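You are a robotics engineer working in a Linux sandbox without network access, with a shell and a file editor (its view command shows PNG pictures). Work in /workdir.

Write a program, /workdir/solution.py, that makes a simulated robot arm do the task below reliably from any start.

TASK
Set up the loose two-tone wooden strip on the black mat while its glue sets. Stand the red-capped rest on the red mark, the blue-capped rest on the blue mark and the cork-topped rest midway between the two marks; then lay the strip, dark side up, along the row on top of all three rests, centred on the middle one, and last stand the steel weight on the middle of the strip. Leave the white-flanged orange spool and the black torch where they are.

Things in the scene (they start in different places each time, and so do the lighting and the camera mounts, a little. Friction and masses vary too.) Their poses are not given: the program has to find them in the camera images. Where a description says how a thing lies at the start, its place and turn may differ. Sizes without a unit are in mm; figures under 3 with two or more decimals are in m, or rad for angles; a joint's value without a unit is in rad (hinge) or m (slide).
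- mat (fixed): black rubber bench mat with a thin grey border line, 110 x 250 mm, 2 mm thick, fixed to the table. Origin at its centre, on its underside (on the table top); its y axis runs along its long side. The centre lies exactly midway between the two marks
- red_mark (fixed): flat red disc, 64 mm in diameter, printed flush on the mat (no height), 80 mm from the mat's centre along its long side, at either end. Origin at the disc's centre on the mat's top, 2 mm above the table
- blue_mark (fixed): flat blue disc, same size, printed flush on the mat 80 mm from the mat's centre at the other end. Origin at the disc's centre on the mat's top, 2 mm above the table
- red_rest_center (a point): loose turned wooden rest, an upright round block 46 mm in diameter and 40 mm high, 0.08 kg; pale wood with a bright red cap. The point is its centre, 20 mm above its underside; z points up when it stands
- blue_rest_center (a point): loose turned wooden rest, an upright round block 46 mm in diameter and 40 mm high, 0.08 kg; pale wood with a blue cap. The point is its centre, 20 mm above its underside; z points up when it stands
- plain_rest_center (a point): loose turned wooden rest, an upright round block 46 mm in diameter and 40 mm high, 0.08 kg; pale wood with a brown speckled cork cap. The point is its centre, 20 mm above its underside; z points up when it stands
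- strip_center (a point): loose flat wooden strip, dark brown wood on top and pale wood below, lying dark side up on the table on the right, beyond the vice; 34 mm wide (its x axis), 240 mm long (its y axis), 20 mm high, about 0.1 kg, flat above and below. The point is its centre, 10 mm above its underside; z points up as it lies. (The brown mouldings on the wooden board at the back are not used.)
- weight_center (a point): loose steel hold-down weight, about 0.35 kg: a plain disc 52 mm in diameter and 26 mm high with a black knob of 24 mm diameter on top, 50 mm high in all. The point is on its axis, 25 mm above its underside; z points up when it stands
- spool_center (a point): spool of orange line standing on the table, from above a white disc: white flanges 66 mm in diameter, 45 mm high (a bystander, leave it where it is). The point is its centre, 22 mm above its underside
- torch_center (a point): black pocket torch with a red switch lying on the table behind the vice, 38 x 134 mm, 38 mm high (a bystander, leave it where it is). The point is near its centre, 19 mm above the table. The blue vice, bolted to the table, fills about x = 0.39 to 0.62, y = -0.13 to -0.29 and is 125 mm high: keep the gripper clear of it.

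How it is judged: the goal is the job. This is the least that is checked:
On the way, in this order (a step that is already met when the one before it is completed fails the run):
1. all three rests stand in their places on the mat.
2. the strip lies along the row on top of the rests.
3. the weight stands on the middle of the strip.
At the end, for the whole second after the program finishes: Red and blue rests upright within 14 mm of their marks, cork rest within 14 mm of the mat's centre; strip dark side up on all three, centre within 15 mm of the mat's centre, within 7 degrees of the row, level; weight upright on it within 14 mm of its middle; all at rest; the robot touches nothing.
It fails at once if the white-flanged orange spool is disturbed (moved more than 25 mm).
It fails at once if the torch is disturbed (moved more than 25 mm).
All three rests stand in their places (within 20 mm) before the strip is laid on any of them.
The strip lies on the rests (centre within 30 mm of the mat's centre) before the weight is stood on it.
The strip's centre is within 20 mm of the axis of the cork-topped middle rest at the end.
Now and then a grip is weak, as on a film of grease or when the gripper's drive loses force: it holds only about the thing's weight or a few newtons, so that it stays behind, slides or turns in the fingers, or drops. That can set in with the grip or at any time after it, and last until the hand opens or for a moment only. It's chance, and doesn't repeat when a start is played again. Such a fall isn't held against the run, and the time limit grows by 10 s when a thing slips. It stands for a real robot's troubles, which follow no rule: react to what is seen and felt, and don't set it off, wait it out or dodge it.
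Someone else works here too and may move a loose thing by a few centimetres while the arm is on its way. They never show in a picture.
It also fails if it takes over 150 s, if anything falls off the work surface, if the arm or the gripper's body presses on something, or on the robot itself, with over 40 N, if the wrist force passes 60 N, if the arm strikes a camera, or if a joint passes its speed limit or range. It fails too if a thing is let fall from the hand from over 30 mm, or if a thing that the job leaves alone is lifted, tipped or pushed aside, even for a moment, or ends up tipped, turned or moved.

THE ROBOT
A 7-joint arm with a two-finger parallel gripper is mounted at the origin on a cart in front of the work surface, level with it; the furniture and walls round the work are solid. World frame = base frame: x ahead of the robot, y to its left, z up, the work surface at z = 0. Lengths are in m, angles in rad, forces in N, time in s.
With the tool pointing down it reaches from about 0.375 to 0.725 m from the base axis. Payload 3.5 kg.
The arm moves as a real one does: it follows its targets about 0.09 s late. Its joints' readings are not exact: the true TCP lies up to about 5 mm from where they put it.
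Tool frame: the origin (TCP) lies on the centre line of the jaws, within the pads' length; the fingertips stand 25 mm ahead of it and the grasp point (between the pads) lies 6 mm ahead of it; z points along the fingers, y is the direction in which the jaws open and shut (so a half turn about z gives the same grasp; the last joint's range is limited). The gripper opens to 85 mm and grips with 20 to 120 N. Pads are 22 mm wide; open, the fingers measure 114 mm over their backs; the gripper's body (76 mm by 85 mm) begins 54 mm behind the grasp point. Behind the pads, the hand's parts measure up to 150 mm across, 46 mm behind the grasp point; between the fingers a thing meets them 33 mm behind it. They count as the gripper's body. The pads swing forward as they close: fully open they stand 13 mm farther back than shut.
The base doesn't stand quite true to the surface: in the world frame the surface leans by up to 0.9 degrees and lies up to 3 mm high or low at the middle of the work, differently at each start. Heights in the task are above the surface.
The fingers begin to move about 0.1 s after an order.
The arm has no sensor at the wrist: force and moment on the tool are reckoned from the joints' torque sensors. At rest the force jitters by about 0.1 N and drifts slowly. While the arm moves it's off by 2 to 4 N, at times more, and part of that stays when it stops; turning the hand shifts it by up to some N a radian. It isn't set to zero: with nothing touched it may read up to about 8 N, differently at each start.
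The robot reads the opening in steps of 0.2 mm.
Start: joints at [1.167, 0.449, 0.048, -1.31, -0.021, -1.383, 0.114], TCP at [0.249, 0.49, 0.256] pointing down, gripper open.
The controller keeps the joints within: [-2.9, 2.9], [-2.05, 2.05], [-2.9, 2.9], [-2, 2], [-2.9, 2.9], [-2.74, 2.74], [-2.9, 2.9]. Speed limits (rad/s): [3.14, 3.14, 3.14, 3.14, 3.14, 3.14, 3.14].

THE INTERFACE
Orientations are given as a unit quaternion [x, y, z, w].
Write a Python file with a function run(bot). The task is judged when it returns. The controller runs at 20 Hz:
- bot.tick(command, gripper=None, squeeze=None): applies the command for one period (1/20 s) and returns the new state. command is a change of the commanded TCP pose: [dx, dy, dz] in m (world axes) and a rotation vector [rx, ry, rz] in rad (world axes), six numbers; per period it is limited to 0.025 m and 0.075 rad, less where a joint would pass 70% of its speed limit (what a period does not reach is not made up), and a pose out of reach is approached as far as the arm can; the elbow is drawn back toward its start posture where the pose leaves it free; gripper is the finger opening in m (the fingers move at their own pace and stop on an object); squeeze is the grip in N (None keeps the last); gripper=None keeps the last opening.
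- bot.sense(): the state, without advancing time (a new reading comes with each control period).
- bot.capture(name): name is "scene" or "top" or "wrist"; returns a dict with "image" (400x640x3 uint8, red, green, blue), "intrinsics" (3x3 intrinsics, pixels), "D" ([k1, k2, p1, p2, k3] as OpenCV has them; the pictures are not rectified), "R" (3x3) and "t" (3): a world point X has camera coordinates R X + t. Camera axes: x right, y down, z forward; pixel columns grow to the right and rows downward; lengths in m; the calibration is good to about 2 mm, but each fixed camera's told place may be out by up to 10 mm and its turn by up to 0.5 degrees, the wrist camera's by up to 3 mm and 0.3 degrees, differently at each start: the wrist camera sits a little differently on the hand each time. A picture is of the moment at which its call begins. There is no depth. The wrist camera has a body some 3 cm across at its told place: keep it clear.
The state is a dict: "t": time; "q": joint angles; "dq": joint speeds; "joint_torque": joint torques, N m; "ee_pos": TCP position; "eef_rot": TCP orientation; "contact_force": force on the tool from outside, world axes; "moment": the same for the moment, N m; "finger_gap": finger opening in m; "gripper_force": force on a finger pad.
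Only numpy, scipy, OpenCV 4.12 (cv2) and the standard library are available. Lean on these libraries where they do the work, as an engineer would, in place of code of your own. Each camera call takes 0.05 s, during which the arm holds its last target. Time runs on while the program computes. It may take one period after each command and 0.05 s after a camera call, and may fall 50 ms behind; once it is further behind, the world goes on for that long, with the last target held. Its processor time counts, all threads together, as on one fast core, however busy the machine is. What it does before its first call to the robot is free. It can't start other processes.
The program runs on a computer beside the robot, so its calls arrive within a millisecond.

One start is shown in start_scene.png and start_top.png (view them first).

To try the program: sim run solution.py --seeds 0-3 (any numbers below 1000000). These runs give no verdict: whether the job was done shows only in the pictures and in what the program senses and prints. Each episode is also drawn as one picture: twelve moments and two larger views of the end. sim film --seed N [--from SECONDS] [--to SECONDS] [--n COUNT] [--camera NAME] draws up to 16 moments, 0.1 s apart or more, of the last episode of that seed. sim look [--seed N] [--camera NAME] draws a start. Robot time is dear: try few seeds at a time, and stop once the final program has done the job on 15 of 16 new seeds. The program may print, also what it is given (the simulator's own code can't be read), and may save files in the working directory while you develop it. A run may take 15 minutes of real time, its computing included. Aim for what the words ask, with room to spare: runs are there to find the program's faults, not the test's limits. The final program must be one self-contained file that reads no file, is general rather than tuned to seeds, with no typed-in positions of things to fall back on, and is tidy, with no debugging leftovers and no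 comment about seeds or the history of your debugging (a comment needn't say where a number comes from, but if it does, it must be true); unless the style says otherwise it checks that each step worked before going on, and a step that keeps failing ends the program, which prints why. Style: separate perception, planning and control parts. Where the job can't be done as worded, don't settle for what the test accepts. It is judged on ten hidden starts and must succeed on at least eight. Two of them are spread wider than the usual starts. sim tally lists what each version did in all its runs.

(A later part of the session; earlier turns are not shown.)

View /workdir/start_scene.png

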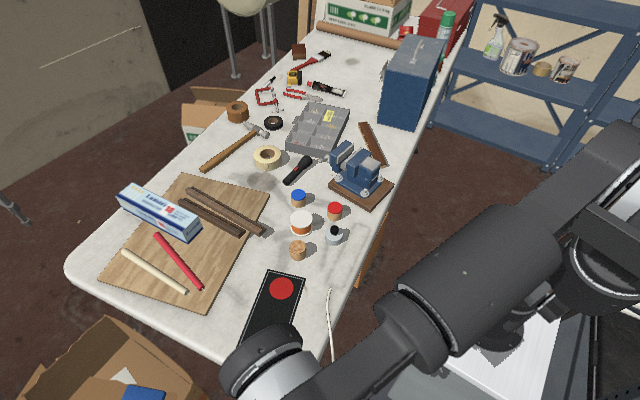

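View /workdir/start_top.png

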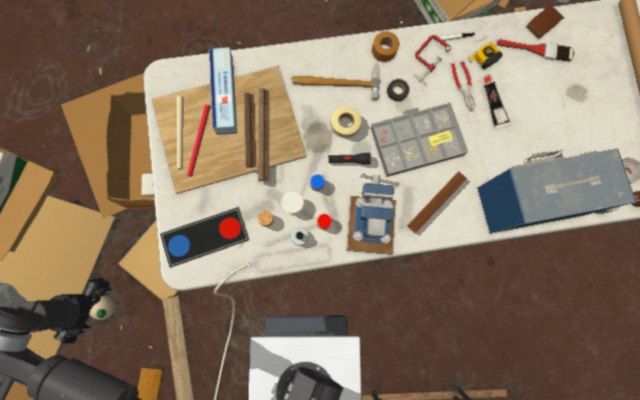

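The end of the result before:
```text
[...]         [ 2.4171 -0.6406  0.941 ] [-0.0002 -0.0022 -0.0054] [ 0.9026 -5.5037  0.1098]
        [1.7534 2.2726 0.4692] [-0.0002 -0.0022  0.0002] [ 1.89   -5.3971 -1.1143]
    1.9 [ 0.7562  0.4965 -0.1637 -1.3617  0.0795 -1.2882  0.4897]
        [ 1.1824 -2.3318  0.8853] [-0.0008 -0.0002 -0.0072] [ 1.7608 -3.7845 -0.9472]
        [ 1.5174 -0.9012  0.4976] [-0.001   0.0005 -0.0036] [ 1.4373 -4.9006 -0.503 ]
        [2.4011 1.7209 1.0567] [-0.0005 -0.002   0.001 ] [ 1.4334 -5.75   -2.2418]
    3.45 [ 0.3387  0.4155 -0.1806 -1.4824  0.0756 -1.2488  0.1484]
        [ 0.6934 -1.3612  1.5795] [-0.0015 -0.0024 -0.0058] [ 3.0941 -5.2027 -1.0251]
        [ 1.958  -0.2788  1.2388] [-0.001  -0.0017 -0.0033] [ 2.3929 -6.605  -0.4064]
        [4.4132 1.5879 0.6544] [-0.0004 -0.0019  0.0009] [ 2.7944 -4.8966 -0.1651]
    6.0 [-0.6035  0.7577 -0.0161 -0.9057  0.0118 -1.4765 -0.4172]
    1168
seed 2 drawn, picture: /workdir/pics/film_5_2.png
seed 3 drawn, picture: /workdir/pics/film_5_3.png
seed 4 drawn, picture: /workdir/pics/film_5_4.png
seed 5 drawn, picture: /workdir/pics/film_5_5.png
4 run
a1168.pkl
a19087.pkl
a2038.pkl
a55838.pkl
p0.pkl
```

```bash
cd /workdir; python3 -c "
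import cv2,numpy as np,pickle
rows=[]
for t in (2038,19087,55838,1168):
    o=pickle.load(open(f'd/a{t}.pkl','rb'))
    rows.append(np.hstack([c['image'][...,::-1] for c in o[2:5]]))
cv2.imwrite('m.png',np.vstack(rows))"
```

View /workdir/m.png

View /workdir/pics/film_5_3.png

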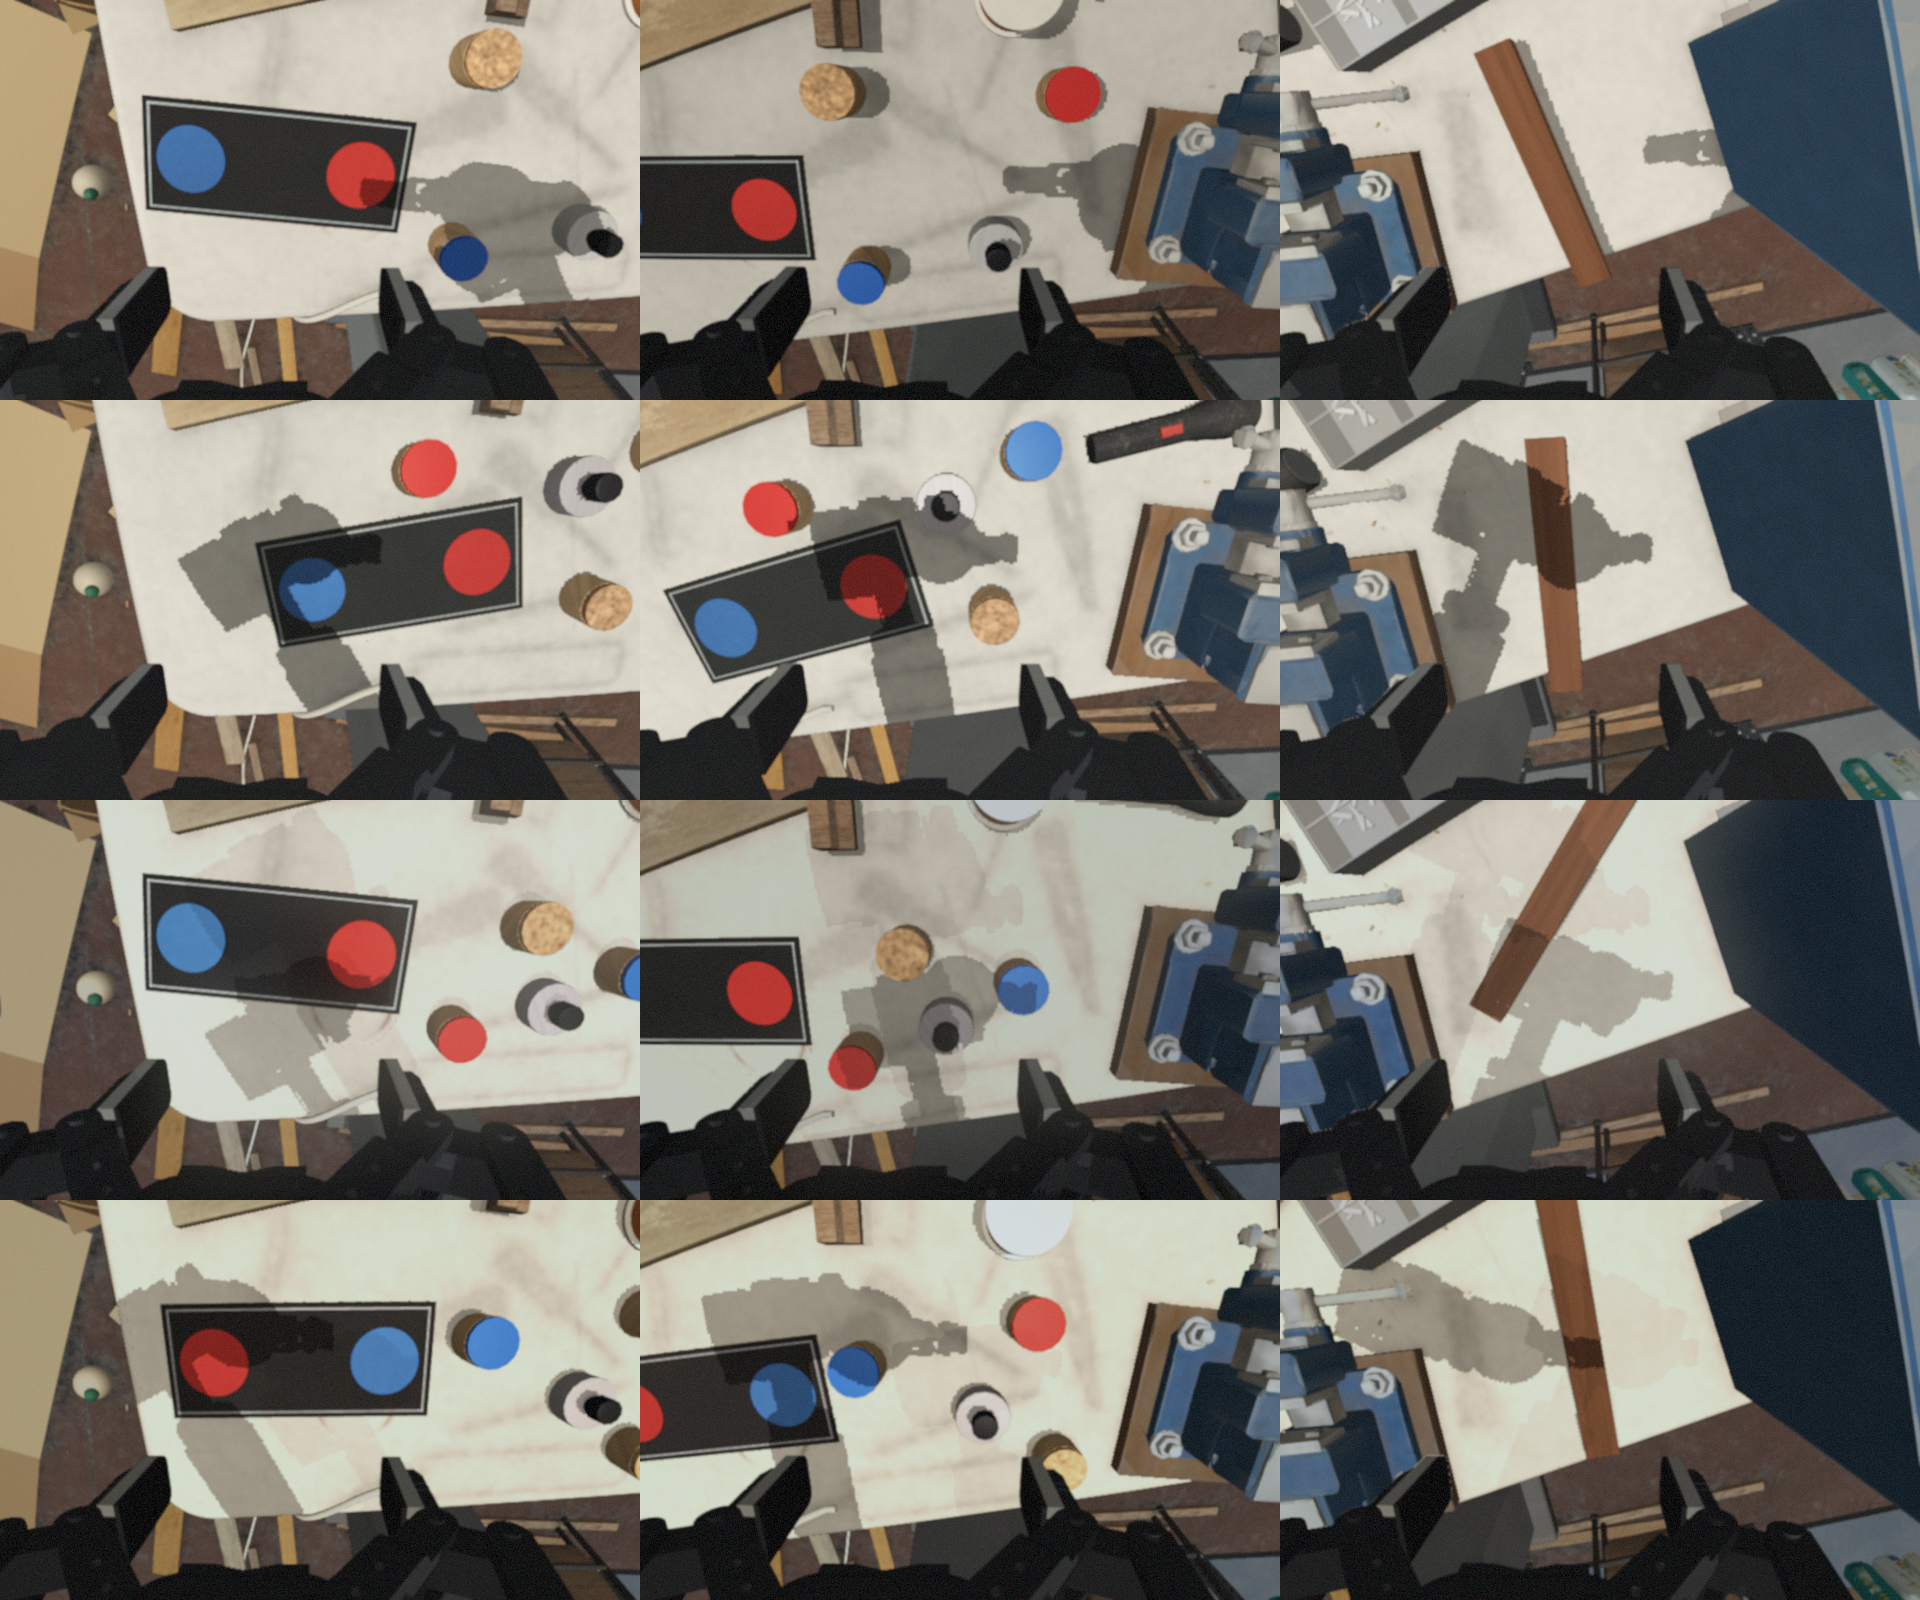

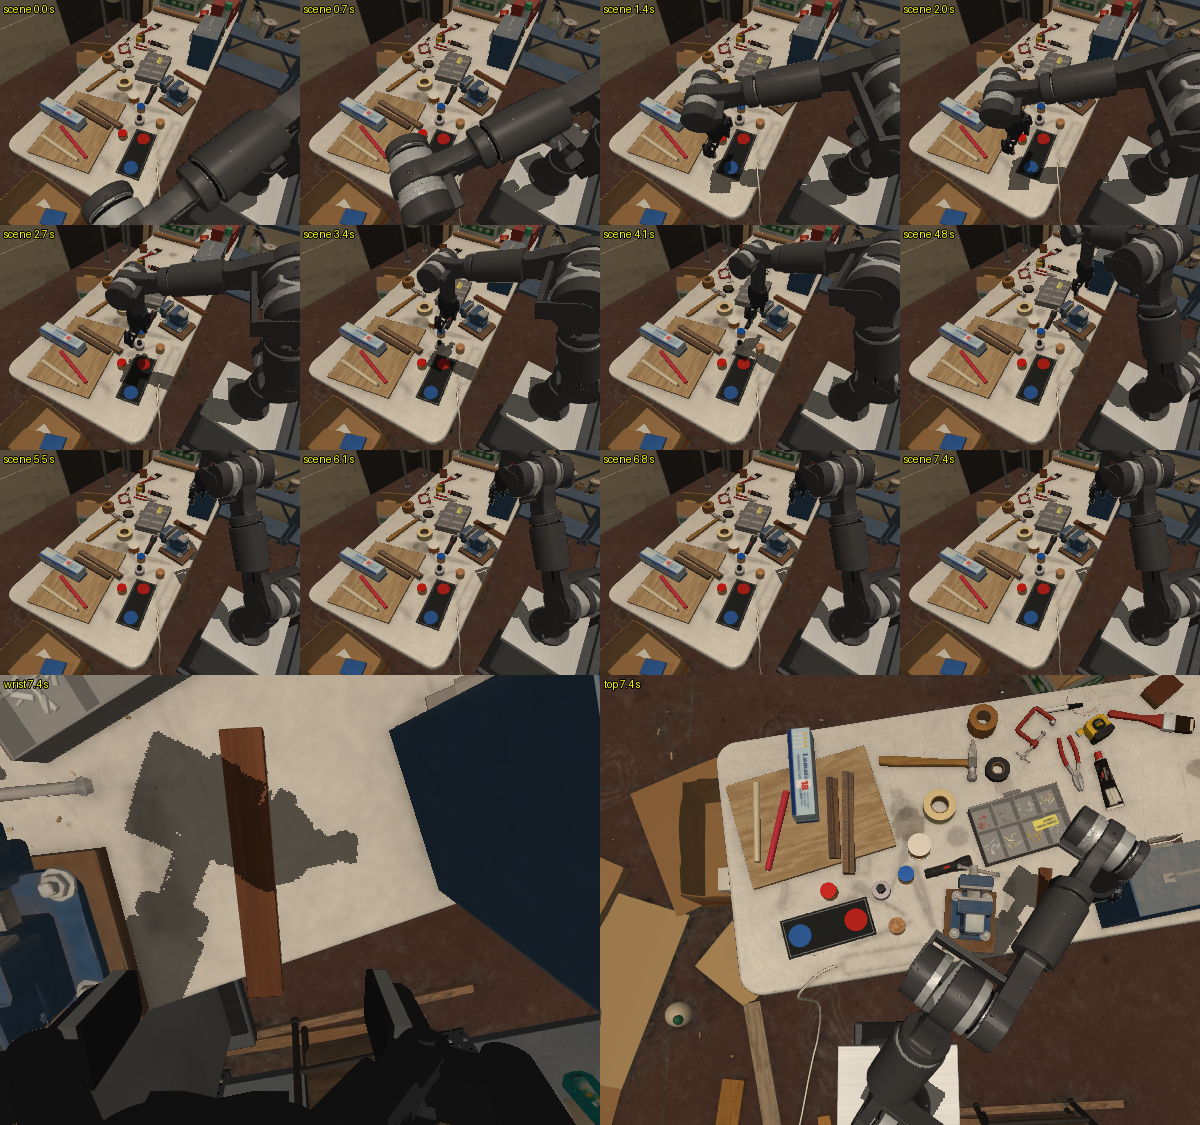

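```bash
cd /workdir; cat > v1.py <<'E'
import cv2,numpy as np,pickle
def ortho(c,z,x0,x1,y0,y1,res=.001):
    X,Y=np.meshgrid(np.arange(x1,x0,-res),np.arange(y1,y0,-res),indexing='ij')
    P=np.stack([X,Y,X*0+z],-1).reshape(-1,3)
    u=cv2.projectPoints(P,cv2.Rodrigues(c['R'])[0],c['t'],c['intrinsics'],np.array(c['D']))[0].reshape(*X.shape,2).astype('f4')
    return cv2.remap(c['image'],u,None,cv2.INTER_CUBIC)[...,::-1]
rows=[]
for t in (2038,19087,55838,1168):
    o=pickle.load(open(f'd/a{t}.pkl','rb'))
    rows.append(np.hstack([ortho(o[0],.04,.35,.75,-.65,.45),ortho(o[1],.04,.35,.75,-.2,.3)]))
cv2.imwrite('m.png',np.vstack(rows))
E
python3 v1.py
```

View /workdir/m.png

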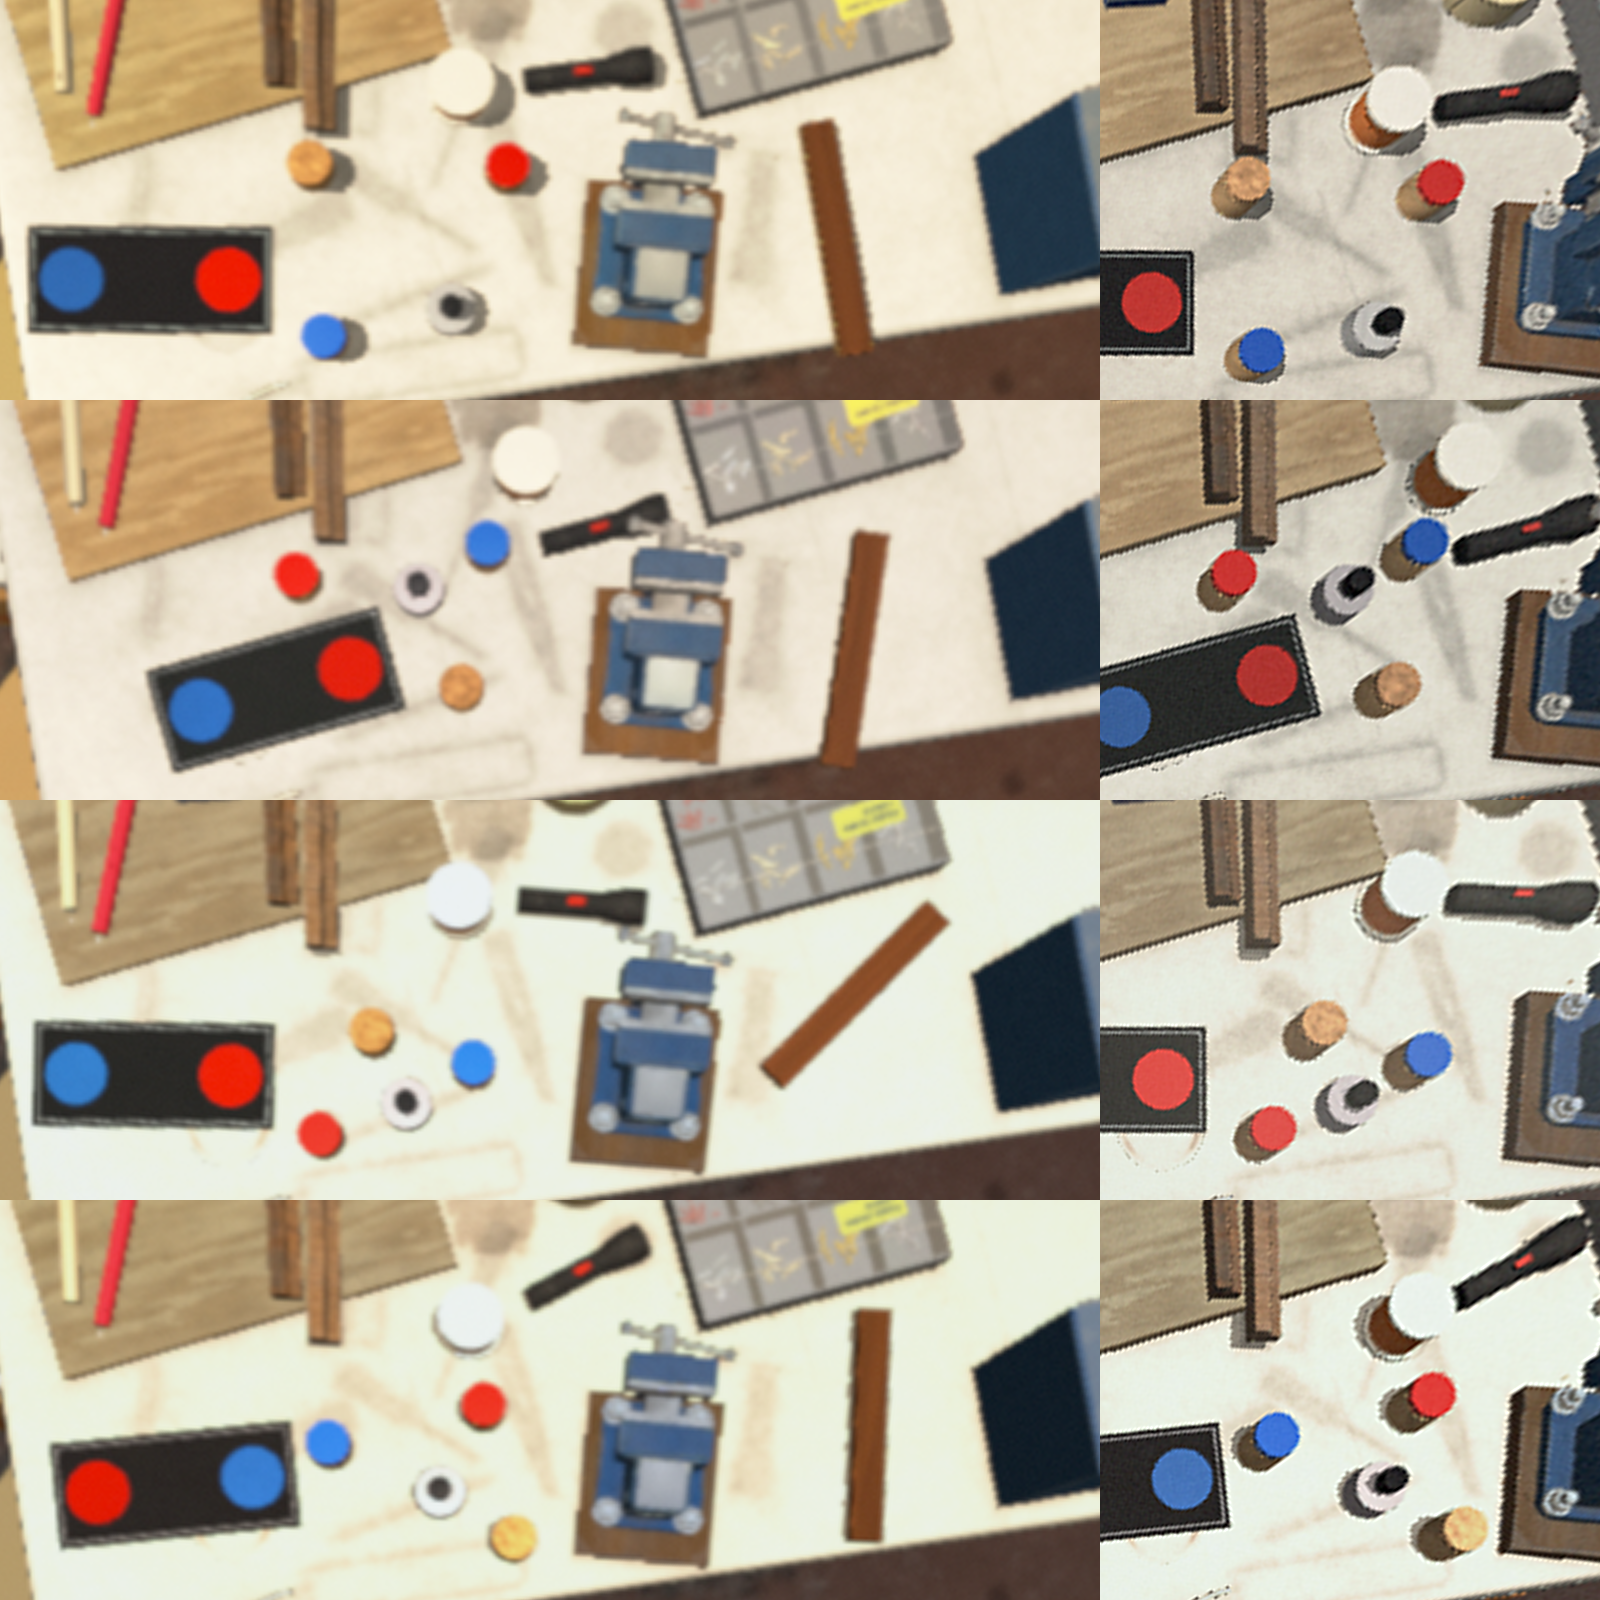

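```bash
cd /workdir; cat > p2.py <<'E'
import numpy as np, pickle, time
from scipy.spatial.transform import Rotation as Ro
def down(yaw): return Ro.from_euler('z',yaw)*Ro.from_euler('x',np.pi)
def run(bot):
    np.set_printoptions(precision=1,suppress=True)
    s=bot.sense(); cp=s['ee_pos'].copy(); cr=Ro.from_quat(s['eef_rot'])
    def move(p,yaw,T,w=24,g=None):
        nonlocal cp,cr
        d=np.array(p)-cp; r=(down(yaw)*cr.inv()).as_rotvec()
        t=np.linspace(0,1,int(T*20)+1); u=np.diff(t**3*(10-15*t+6*t*t))
        for k in u: s=bot.tick(np.r_[d*k,r*k],gripper=g)
        cp=np.array(p,float); cr=down(yaw); print('move',p)
        for i in range(w):
            s=bot.tick(np.zeros(6)); 
            if i%2: print('   ',(s['ee_pos']-cp)*1e3,1e3*(Ro.from_quat(s['eef_rot'])*cr.inv()).as_rotvec(),s['contact_force'])
    move([.48,.28,.15],0.1,1.4,30)
    for i in range(16):
        s=bot.tick(np.zeros(6),gripper=0,squeeze=40); print(round(s['finger_gap']*1e3,1),round(s['gripper_force'],1),end='; ')
    move([.48,.28,.045],0.1,1.0,16)
    f0=s['contact_force'][2]
    for i in range(60):
        s=bot.tick([0,0,-.001,0,0,0]); cp[2]-=.001
        print(round(cp[2]*1e3,1),s['ee_pos']*1e3,s['contact_force'])
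        if s['contact_force'][2]-f0>12: break
    for i in range(8):
        s=bot.tick(np.zeros(6));print(s['ee_pos']*1e3,s['contact_force'])
    move([.48,.28,.1],0.1,.8,10)
E
sim run p2.py --seeds 2
```

```text
seed 2: ran (9.45 s)
  peaks (forces smoothed over 0.04 s; joint_speed as a share of its limit): {'wrist_N': 26.94, 'joint_speed': 0.19}
  printed:
    move [0.48, 0.28, 0.15]
        [ 1.5 -1.7  0.8] [-3.8 -1.  -2.8] [-0.9 -2.2 -5. ]
        [ 1.4 -0.2  0.3] [-4.2 -1.   0.1] [-0.7 -2.8 -4.3]
        [ 0.9  1.5 -0.2] [-4.6 -0.9  3.6] [-1.4 -3.4 -4.7]
        [ 0.8  1.3 -0.3] [-4.9 -0.6  3.7] [-1.6 -2.9 -5.4]
        [ 1.   0.5 -0. ] [-4.9 -0.8  2.4] [-1.3 -2.1 -5.8]
        [ 1.2 -0.1  0.1] [-4.7 -0.9  1.5] [-1.  -1.5 -5.9]
        [ 1.3 -0.4  0.3] [-4.6 -1.   1. ] [-1.1 -1.8 -6. ]
        [ 1.3 -0.6  0.3] [-4.6 -1.   0.7] [-1.3 -1.8 -5.8]
        [ 1.4 -0.6  0.4] [-4.5 -1.   0.6] [-1.4 -1.5 -5.7]
        [ 1.4 -0.7  0.4] [-4.5 -1.   0.6] [-1.4 -1.5 -5.6]
        [ 1.3 -0.7  0.4] [-4.6 -1.   0.6] [-1.4 -1.5 -5.8]
        [ 1.3 -0.7  0.4] [-4.6 -1.   0.6] [-1.4 -1.6 -5.7]
        [ 1.3 -0.7  0.4] [-4.6 -1.   0.6] [-1.4 -1.6 -5.6]
        [ 1.3 -0.7  0.4] [-4.6 -1.   0.7] [-1.3 -1.5 -5.7]
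        [ 1.3 -0.7  0.4] [-4.6 -1.   0.7] [-1.4 -1.6 -5.8]
    85.4 0.0; 85.4 0.0; 79.8 0.0; 73.3 0.0; 66.3 0.0; 59.0 0.0; 51.5 0.0; 43.9 0.0; 36.2 0.0; 28.3 0.0; 20.2 0.0; 12.3 0.0; 4.7 0.0; 0.2 0.0; 0.0 0.0; 0.0 0.0; move [0.48, 0.28, 0.045]
        [ 1.5 -0.6  0.8] [-4.2 -1.6  0.7] [ 0.2 -2.1 -3.2]
        [ 1.5 -0.6  0.6] [-4.3 -1.5  0.7] [ 0.3 -2.2 -3.2]
        [ 1.4 -0.6  0.4] [-4.5 -1.1  0.7] [ 0.3 -1.9 -3.3]
        [ 1.3 -0.7  0.2] [-4.8 -0.8  0.7] [ 0.5 -2.  -3.4]
        [ 1.2 -0.7 -0. ] [-5.  -0.5  0.7] [ 0.4 -1.9 -3.2]
        [ 1.2 -0.8 -0.2] [-5.2 -0.2  0.7] [ 0.2 -1.9 -3.1]
        [ 1.1 -0.8 -0.4] [-5.4  0.1  0.7] [-0.  -1.9 -2.8]
        [ 1.  -0.9 -0.6] [-5.6  0.4  0.7] [-0.2 -1.8 -2.8]
    44.0 [481.1 279.1  44.3] [-0.2 -1.9 -2.7]
    43.0 [481.2 279.2  44.1] [-0.3 -1.8 -2.9]
    42.0 [481.3 279.4  43.9] [-0.4 -1.8 -2.8]
    41.0 [481.5 279.5  43.6] [-0.4 -2.1 -2.4]
    40.0 [481.7 279.6  43.1] [-0.6 -2.4 -2.5]
    39.0 [481.7 279.6  42.2] [-0.8 -2.2 -2.1]
    38.0 [481.7 279.6  41. ] [-0.8 -2.3 -2.1]
    37.0 [481.6 279.5  39.8] [-1.4 -1.5 -2.2]
    36.0 [481.5 279.5  38.6] [-0.9 -1.5 -2.6]
    35.0 [481.5 279.5  37.5] [-1.  -1.4 -2.5]
    34.0 [481.4 279.4  36.3] [-1.2 -1.2 -2.8]
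    33.0 [481.4 279.4  35.2] [-0.8 -0.8 -3.2]
    32.0 [481.4 279.4  34.1] [-0.5 -1.1 -2.9]
    31.0 [481.4 279.4  33. ] [-0.2 -1.4 -3. ]
    30.0 [481.4 279.4  32. ] [ 0.3 -1.8 -3.2]
    29.0 [481.3 279.4  31. ] [ 0.6 -2.8 -3.5]
    28.0 [481.3 279.3  29.9] [ 0.4 -2.8 -3.6]
    27.0 [481.3 279.3  28.9] [ 0.1 -2.4 -3.5]
    26.0 [481.3 279.3  28.6] [-1.2 -1.1  8.9]
    [481.3 279.3  28.5] [-1.8 -0.9 14.4]
    [481.3 279.3  28.5] [-1.7 -0.9 14.8]
    [481.3 279.3  28.5] [-2.8 -1.5 15.9]
    [481.3 279.3  28.5] [-3.5 -1.8 16.9]
    [481.3 279.4  28.5] [-4.2 -2.3 17.9]
    [481.4 279.4  28.5] [-4.9 -2.5 18.9]
    [481.4 279.4  28.5] [-5.6 -3.  19.8]
    [481.4 279.4  28.5] [-6.3 -3.3 20.9]
    move [0.48, 0.28, 0.1]
        [ 1.  -0.9 -0.4] [-5.2 -0.1  0.6] [-1.  -2.4 -7.6]
        [ 1.  -0.9 -0.3] [-5.2 -0.   0.6] [-1.2 -2.2 -7.7]
        [ 1.1 -0.8 -0.1] [-5.  -0.3  0.6] [-1.2 -2.6 -7.4]
        [ 1.2 -0.7  0.1] [-4.8 -0.6  0.6] [-0.9 -2.5 -7.3]
        [ 1.3 -0.7  0.3] [-4.7 -0.9  0.6] [-1.1 -2.5 -7.1]
seed 2 drawn, picture: /workdir/pics/film_6_2.png
1 run
```

```bash
cd /workdir; mkdir -p src; cat > src/a_head.py <<'E'
"""Glue-up: three rests on the mat, the strip on the rests, the weight on the strip.

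Perception fits known outlines to camera pictures, planning chooses grasps and
routes, control moves the arm, and the job ties them together: look at the mat,
bring the first thing that is not in its place, look again.

Lengths are in metres and angles in radians. A pose is [x, y, z, yaw, pitch] of
the middle of a thing's top face; yaw and pitch matter only for the strip.
"""
from dataclasses import dataclass, replace

import cv2
import numpy as np
from scipy.ndimage import distance_transform_edt, map_coordinates
from scipy.optimize import least_squares
from scipy.spatial.transform import Rotation

RESTS = ("red rest", "cork rest", "blue rest")
MARK_SPACING = 0.160
MAT_HEIGHT = 0.002
MAT_HALF = (0.125, 0.055)
VICE_LOW, VICE_HIGH = np.array([0.39, -0.29]), np.array([0.62, -0.13])
VICE_HEIGHT = 0.125
REACH = (0.375, 0.725)
WORK_LOW, WORK_HIGH = np.array([0.28, -0.66]), np.array([0.80, 0.56])


class Failure(Exception):
    """The job cannot go on."""


def heading(angle):
    return np.array([np.cos(angle), np.sin(angle)])


def bearing(vector):
    return np.arctan2(vector[1], vector[0])


def wrap(angle, period=2 * np.pi):
    return (angle + period / 2) % period - period / 2


def apart(a, b):
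    """Horizontal distance."""
    return np.hypot(a[0] - b[0], a[1] - b[1])


E
cat > src/b_perc.py <<'E'
# ------------------------------------------------------------------ perception

# Colour measures: weights on the logarithms of red, green and blue. All but
# DARK are ratios, which shadows leave nearly unchanged.
RED = np.array([1, -1, 0], np.float32)
WARM = np.array([1, 0, -1], np.float32)
DARK = np.array([-1, -1, -1], np.float32) / 3


@dataclass(frozen=True)
class Shape:
    """An upright prism, recognised by the step in colour across its outline."""
    rim: np.ndarray      # points on the edge of the top face
    normal: np.ndarray   # outward directions at those points
    width: float
    height: float        # of the top face above the thing's underside
    wall: float          # how far the top's colour reaches down the side
    tint: np.ndarray     # colour measure that is higher inside than outside
    step: float          # difference in that measure that counts as a full edge
    limits: tuple        # (measure, low, high) that the inside must meet
    is_round: bool = True


def disc(diameter, height, wall, tint, step, *limits):
    normal = heading(np.linspace(0, 2 * np.pi, 40, endpoint=False)).T
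    return Shape(normal * diameter / 2, normal, diameter, height, wall, tint, step, limits)


def bar(length, width, height, wall, tint, step, *limits):
    along = np.linspace(-0.46, 0.46, 18) * length
    across = np.linspace(-0.3, 0.3, 5) * width
    edge = [(u, s * width / 2, 0, s) for s in (-1, 1) for u in along]
    edge += [(s * length / 2, v, s, 0) for s in (-1, 1) for v in across]
    edge = np.array(edge)
    return Shape(edge[:, :2], edge[:, 2:], width, height, wall, tint, step, limits, False)


IS_RED = (RED, 0.6, 9)
IS_BLUE = (-WARM, 0.35, 9)
IS_WOOD = ((WARM, 0.25, 9), (RED, 0.0, 0.55))
SHAPES = {
    "red mark": disc(0.064, MAT_HEIGHT, 0, RED, 0.4, IS_RED),
    "blue mark": disc(0.064, MAT_HEIGHT, 0, -WARM, 0.3, IS_BLUE),
    "red rest": disc(0.046, 0.040, 0.002, RED, 0.35, IS_RED),
    "blue rest": disc(0.046, 0.040, 0.002, -WARM, 0.35, IS_BLUE),
    "cork rest": disc(0.046, 0.040, 0.040, WARM, 0.22, *IS_WOOD),
    "weight": disc(0.024, 0.050, 0.024, DARK, 0.55, (DARK, 0.7, 9)),
    "strip": bar(0.240, 0.034, 0.020, 0.008, RED, 0.16, (RED, 0.25, 0.85), (WARM, 0.4, 9)),
    "spool": disc(0.066, 0.045, 0, -WARM, 0.6, (DARK, -9, 0.45), (WARM, -0.3, 0.3)),
}


def outline(shape, poses, eye):
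    """World points and normals of the outlines seen from `eye`, one row per pose."""
    poses = np.atleast_2d(poses).astype(np.float32)
    x, y, z, yaw, pitch = poses.T[:, :, None]

    def turned(local):
        u, v = local.T.astype(np.float32)
        flat = u * np.cos(pitch)
        return np.stack([flat * np.cos(yaw) - v * np.sin(yaw),
                         flat * np.sin(yaw) + v * np.cos(yaw), u * np.sin(pitch)], -1)

    points, normals = turned(shape.rim) + np.stack([x, y, z], -1), turned(shape.normal)
    points[..., 2] -= shape.wall * (np.sum((eye - points) * normals, -1) > 0)
    return points, normals


class View:
    """One undistorted picture together with its camera."""

    def __init__(self, shot):
        K, R, t = (np.asarray(shot[k], float) for k in ("intrinsics", "R", "t"))
        self.rgb = cv2.undistort(shot["image"], K, np.asarray(shot["D"], float)).astype(np.float32)
        smooth = cv2.GaussianBlur(self.rgb, (0, 0), 0.8)
        white = np.percentile(smooth[::4, ::4].mean(-1), 92)
        self.log = np.log(smooth / np.float32(white) + np.float32(0.05))
        self.focal = K[0, 0]
        self.eye = (-R.T @ t).astype(np.float32)
        self.matrix = (K @ R).T.astype(np.float32)

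    def pixels(self, points):
        h = (np.asarray(points, np.float32) - self.eye) @ self.matrix
        return h[..., :2] / np.maximum(h[..., 2:], 1e-3)

    @staticmethod
    def sample(image, pixels):
        """Colours at a 2-D array of pixel positions; NaN outside the picture."""
        return cv2.remap(image, np.ascontiguousarray(pixels, np.float32), None,
                         cv2.INTER_LINEAR, borderValue=(np.nan,) * 3)

    def colours(self, points):
        return self.sample(self.log, self.pixels(points))

    def pixel_size(self, point):
        return np.linalg.norm(point[:3] - self.eye) / self.focal


def has_colour(shape, colours):
    return np.all([(colours @ m > low) & (colours @ m < high) for m, low, high in shape.limits], 0)


def edge_support(view, shape, poses, margin):
    """How well each outline point of each pose lies on an edge, from 0 to 1."""
    points, normals = outline(shape, poses, view.eye)
    inner = view.colours(points - np.float32(margin) * normals)
    outer = view.colours(points + np.float32(margin) * normals)
    step = np.nan_to_num((inner - outer) @ shape.tint) / shape.step
    return np.clip(step, 0, 1) * has_colour(shape, inner)


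def search(view, shape, low, high, heights, yaws=(0.0,), count=1):
    """The best few well-separated poses on a grid over a rectangle."""
    spacing = 0.003 if shape.is_round else 0.005
    axes = [np.arange(a, b + spacing / 2, spacing) for a, b in zip(low, high)]
    grid = np.stack(np.meshgrid(*axes, heights, indexing="ij"), -1).reshape(len(axes[0]), -1, 3)
    centres = grid[has_colour(shape, view.colours(grid))]
    if not len(centres):
        return []
    poses = np.c_[np.repeat(centres, len(yaws), 0), np.tile(yaws, len(centres)),
                  np.zeros(len(centres) * len(yaws))]
    margin = max(spacing, 1.6 * view.pixel_size(centres.mean(0)))
    scores = np.concatenate([edge_support(view, shape, poses[i:i + 4000], margin).mean(1)
                             for i in range(0, len(poses), 4000)])
    best = []
    for _ in range(count):
        best.append(poses[np.argmax(scores)])
        scores[apart(poses.T, best[-1]) < shape.width] = -1
    return best


def refine(view, shape, pose, free_height):
    """Fit the outline to sub-pixel edges; a thing's known size tells its height."""
    slack = np.array([0.05, 0.05, 0.01 if free_height else 1e-5,
                      1e-5 if shape.is_round else 0.5,
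                      0.1 if free_height and not shape.is_round else 1e-5])
    size = view.pixel_size(pose)
    start, pose = np.array(pose, float), np.array(pose, float)
    for reach in (max(0.004 / size, 3), max(0.0025 / size, 3), 4 if size < 0.002 else 2.5):
        points, normals = (a[0] for a in outline(shape, pose, view.eye))
        at = view.pixels(points)
        out = view.pixels(points + 0.001 * normals) - at
        out /= np.linalg.norm(out, axis=1, keepdims=True) + 1e-9
        profile = view.sample(view.rgb, at[:, None] + np.linspace(-reach, reach, 21)[:, None] * out[:, None])
        inner, outer = profile[:, :3].mean(1), profile[:, -3:].mean(1)
        span = inner - outer
        inside = np.einsum("nkc,nc->nk", profile - outer[:, None], span) / (np.sum(span ** 2, 1)[:, None] + 1)
        edges = at + out * ((np.clip(inside, 0, 1).mean(1) - 0.5) * 2.1 * reach)[:, None]
        good = (edge_support(view, shape, pose, reach * size)[0] > 0.6) & np.isfinite(edges[:, 0])
        if good.sum() < 8:
            break
        drop = points[:, 2] - outline(replace(shape, wall=0), pose, view.eye)[0][0, :, 2]

        def misfit(change):
            rim = outline(replace(shape, wall=0), start + change * slack, view.eye)[0][0]
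            rim[:, 2] += drop
            return np.r_[np.sum((view.pixels(rim) - edges) * out, 1)[good], 0.5 * change]

        def slopes(change):
            here = misfit(change)
            return np.array([(misfit(change + 0.01 * e) - here) / 0.01 for e in np.eye(5)]).T

        fit = least_squares(misfit, (pose - start) / slack, slopes, loss="soft_l1", f_scale=0.5, max_nfev=8)
        pose = start + fit.x * slack
    return pose, edge_support(view, shape, pose, max(3 * size, 0.002) if size < 0.002 else 1.7 * size).mean()


def find_near(view, shape, guess, radius, free_height=True, heights=(0.0,), swing=0.5):
    """Pose and score of the best match round a guess."""
    yaws = (0.0,) if shape.is_round else guess[3] + np.arange(-swing, swing + 0.01, 0.05)
    found = search(view, shape, guess[:2] - radius, guess[:2] + radius, guess[2] + np.array(heights), yaws)
    return refine(view, shape, found[0], free_height) if found else (guess, 0.0)


def find_all(view, shape, count=3):
    """Matches on the table anywhere in the working area, as (pose, score), best first."""
    yaws = (0.0,) if shape.is_round else np.arange(-np.pi / 2, np.pi / 2, 0.07)
    found = search(view, shape, WORK_LOW, WORK_HIGH, [shape.height], yaws, count)
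    return sorted((refine(view, shape, p, False) for p in found), key=lambda f: -f[1])


E
cat > t1.py <<'E'
exec(open('src/a_head.py').read()+open('src/b_perc.py').read())
import pickle,time
np.set_printoptions(precision=1,suppress=True)
rows=[]
def draw(im,v,sh,p):
    for u in v.pixels(outline(sh,p,v.eye)[0][0]): cv2.circle(im,(int(u[0]*16),int(u[1]*16)),12,(0,255,0),-1,cv2.LINE_AA,4)
for t in (2038,19087,55838,1168):
    o=pickle.load(open(f'd/a{t}.pkl','rb')); V=[View(c) for c in o[:5]]
    ims=[v.rgb[...,::-1].astype('u1').copy() for v in V]
    print(t)
    for n,sh in SHAPES.items():
        t0=time.time(); k=1 if n=='spool' else 0
        f=find_all(V[k],sh); dt=time.time()-t0
        print(' ',n,f[0][0]*1e3,[round(float(x[1]),2) for x in f],'%.2fs'%dt); draw(ims[k],V[k],sh,f[0][0])
        for i in (2,3,4):
            t0=time.time();p,s=find_near(V[i],sh,f[0][0],.05)
            if s>.3: print('        ',i,p*1e3,'%.2f %.2fs'%(s,time.time()-t0)); draw(ims[i],V[i],sh,p)
    rows.append(np.hstack(ims[1:2]+ims[3:]))
cv2.imwrite('m.png',np.vstack(rows))
E
OMP_NUM_THREADS=1 python3 t1.py
```

```text
2038
  red mark [476.2 229.3   2.    0.    0. ] [1.0, 0.32, 0.15] 0.09s
         2 [460.2 220.5   5.7   0.    0. ] 1.00 0.03s
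         3 [459.6 219.2   5.6   0.    0. ] 1.00 0.03s
  blue mark [476.7 390.7   2.   -0.    0. ] [1.0, 0.44, 0.3] 0.09s
         2 [459.4 378.8   4.6  -0.    0. ] 1.00 0.03s
  red rest [583.1 -57.   40.    0.    0. ] [1.0, 0.6, 0.3] 0.07s
         3 [569.  -64.2  25.3   0.    0. ] 1.00 0.03s
  blue rest [413.4 126.5  40.    0.    0. ] [1.0, 0.56, 0.32] 0.08s
         2 [397.  117.5  32.1   0.    0. ] 1.00 0.02s
         3 [389.3 126.3  22.4   0.   -0. ] 1.00 0.02s
  cork rest [589.1 141.   40.   -0.    0. ] [1.0, 0.71, 0.64] 0.28s
         2 [572.8 129.3  27.   -0.   -0. ] 1.00 0.02s
         3 [570.1 139.8  25.   -0.   -0. ] 1.00 0.03s
  weight [443.7  -2.   50.    0.    0. ] [1.0, 0.87, 0.87] 0.22s
         2 [408.  -61.6  -7.1   0.    0. ] 1.00 0.03s
         3 [411.3  -9.9  14.6   0.    0. ] 0.88 0.03s
  strip [ 516.8 -392.6   20.   172.9   -0. ] [0.99, 0.14, 0.03] 2.24s
         4 [ 501.1 -394.8   15.   164.9   47.4] 0.95 0.05s
  spool [648.7   3.9  45.    0.    0. ] [0.33, 0.2, 0.18] 0.29s
19087
  red mark [487.6 103.9   2.   -0.    0. ] [1.0, 0.32, 0.19] 0.07s
         2 [483.2 109.8   2.2   0.    0. ] 1.00 0.02s
         3 [481.7 109.2   1.8  -0.    0. ] 1.00 0.03s
  blue mark [444.7 257.4   2.    0.    0. ] [1.0, 0.38, 0.27] 0.08s
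         2 [440.1 261.9   0.6  -0.    0. ] 1.00 0.03s
         3 [438.7 261.9   1.9  -0.    0. ] 1.00 0.02s
  red rest [573.3 152.4  40.   -0.    0. ] [1.0, 0.59, 0.31] 0.07s
         2 [559.6 177.3  23.3  -0.    0. ] 1.00 0.03s
         3 [556.  189.9  21.   -0.    0. ] 1.00 0.03s
  blue rest [604.5 -37.3  40.   -0.    0. ] [1.0, 0.56, 0.3] 0.05s
         3 [601.8 -31.6  27.1  -0.    0. ] 1.00 0.02s
  cork rest [464.1 -11.   40.   -0.    0. ] [1.0, 0.62, 0.55] 0.18s
         2 [459.8 -11.9  29.7   0.    0. ] 0.75 0.02s
         3 [457.7  -5.2  30.    0.    0. ] 1.00 0.01s
  weight [ 641.8 -204.5   50.     0.     0. ] [0.91, 0.86, 0.83] 0.15s
         3 [ 619.7 -144.7   84.8    0.     0. ] 0.41 0.01s
  strip [ 505.6 -410.1   20.  -150.    -0. ] [1.0, 1.0, 0.52] 1.51s
         4 [ 499.1 -401.    12.3 -144.1    6.3] 0.97 0.04s
  spool [690.4 -65.3  45.    0.    0. ] [0.28, 0.19, 0.11] 0.18s
55838
  red mark [479.6 226.6   2.    0.    0. ] [1.0, 0.3, 0.17] 0.06s
         2 [481.8 221.5   3.4  -0.    0. ] 1.00 0.02s
         3 [479.9 220.3   4.6   0.    0. ] 1.00 0.02s
  blue mark [481.8 385.4   2.   -0.    0. ] [1.0, 0.5, 0.25] 0.07s
         2 [481.4 380.    1.7   0.    0. ] 1.00 0.01s
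  red rest [415.2 129.   40.   -0.    0. ] [1.0, 0.6, 0.31] 0.04s
         2 [414.4 118.6  24.9   0.    0. ] 1.00 0.02s
         3 [408.9 132.1  22.5   0.   -0. ] 1.00 0.02s
  blue rest [485.7 -23.   40.    0.    0. ] [1.0, 0.56, 0.37] 0.06s
         3 [487.8 -29.9  23.7   0.   -0. ] 1.00 0.01s
  cork rest [519.8  78.4  40.   -0.    0. ] [1.0, 0.69, 0.65] 0.16s
         2 [524.3  66.2  24.7   0.   -0. ] 1.00 0.02s
         3 [520.8  77.4  26.4  -0.    0. ] 1.00 0.02s
  weight [448.6  44.4  50.    0.    0. ] [1.0, 0.9, 0.88] 0.14s
         2 [445.7  18.6  23.6  -0.   -0. ] 0.62 0.02s
         3 [434.1  41.2  14.7   0.    0. ] 1.00 0.01s
  strip [ 559.8 -410.6   20.  -788.6    0. ] [1.0, 1.0, 0.61] 0.39s
         4 [ 568.2 -414.4   20.3 -777.4   17.3] 0.80 0.04s
  spool [663.4 -10.6  45.   -0.    0. ] [0.34, 0.21, 0.18] 0.22s
1168
  red mark [463.4 363.6   2.    0.    0. ] [1.0, 0.3, 0.21] 0.06s
         2 [459.2 358.8   5.3   0.    0. ] 1.00 0.02s
  blue mark [479.1 204.7   2.    0.    0. ] [1.0, 0.48, 0.19] 0.07s
         2 [476.3 201.5   3.9  -0.    0. ] 1.00 0.02s
         3 [475.6 200.3   4.6   0.   -0. ] 1.00 0.02s
  red rest [543.4 -32.5  40.    0.    0. ] [1.0, 0.76, 0.32] 0.06s
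         3 [544.2 -38.   20.5   0.    0. ] 1.00 0.02s
  blue rest [505.5 121.2  40.   -0.    0. ] [1.0, 0.54, 0.34] 0.07s
         2 [504.9 111.4  20.1  -0.   -0. ] 1.00 0.02s
         3 [502.2 125.2  22.1   0.    0. ] 1.00 0.02s
  cork rest [412.6 -62.7  40.   -0.    0. ] [1.0, 0.69, 0.57] 0.21s
         3 [405.5 -70.3  24.1  -0.   -0. ] 0.75 0.02s
  weight [438.8 165.8  50.   -0.    0. ] [0.87, 0.85, 0.83] 0.18s
         2 [442.3 169.5  16.3  -0.    0. ] 0.57 0.02s
         3 [465.2 149.1  68.6   0.    0. ] 0.76 0.02s
  strip [ 530.  -424.3   20.   -40.     0. ] [0.91, 0.09, 0.01] 0.50s
         4 [ 532.8 -428.4    8.7  -30.    -5.1] 0.87 0.06s
  spool [642.3 -18.5  45.    0.    0. ] [0.34, 0.23, 0.14] 0.29s
```

```bash
cd /workdir; python3 -c "
import cv2,numpy as np,pickle
o=pickle.load(open('d/a2038.pkl','rb'));p=pickle.load(open('d/a19087.pkl','rb'));q=pickle.load(open('d/a1168.pkl','rb'))
def c(o,i,x,y): return cv2.resize(o[i]['image'][y-50:y+50,x-50:x+50,::-1],None,fx=4,fy=4,interpolation=cv2.INTER_CUBIC)
cv2.imwrite('m2.png',np.vstack([np.hstack([c(o,2,485,60),c(o,2,458,250),c(o,3,225,275),c(o,3,357,250)]),np.hstack([c(p,2,425,70),c(p,2,585,88),c(p,2,589,205),c(q,2,585,205)]),np.hstack([c(o,4,220,70),c(o,4,300,260),c(p,4,265,60),c(q,3,380,50)])]))"
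```

View /workdir/m2.png

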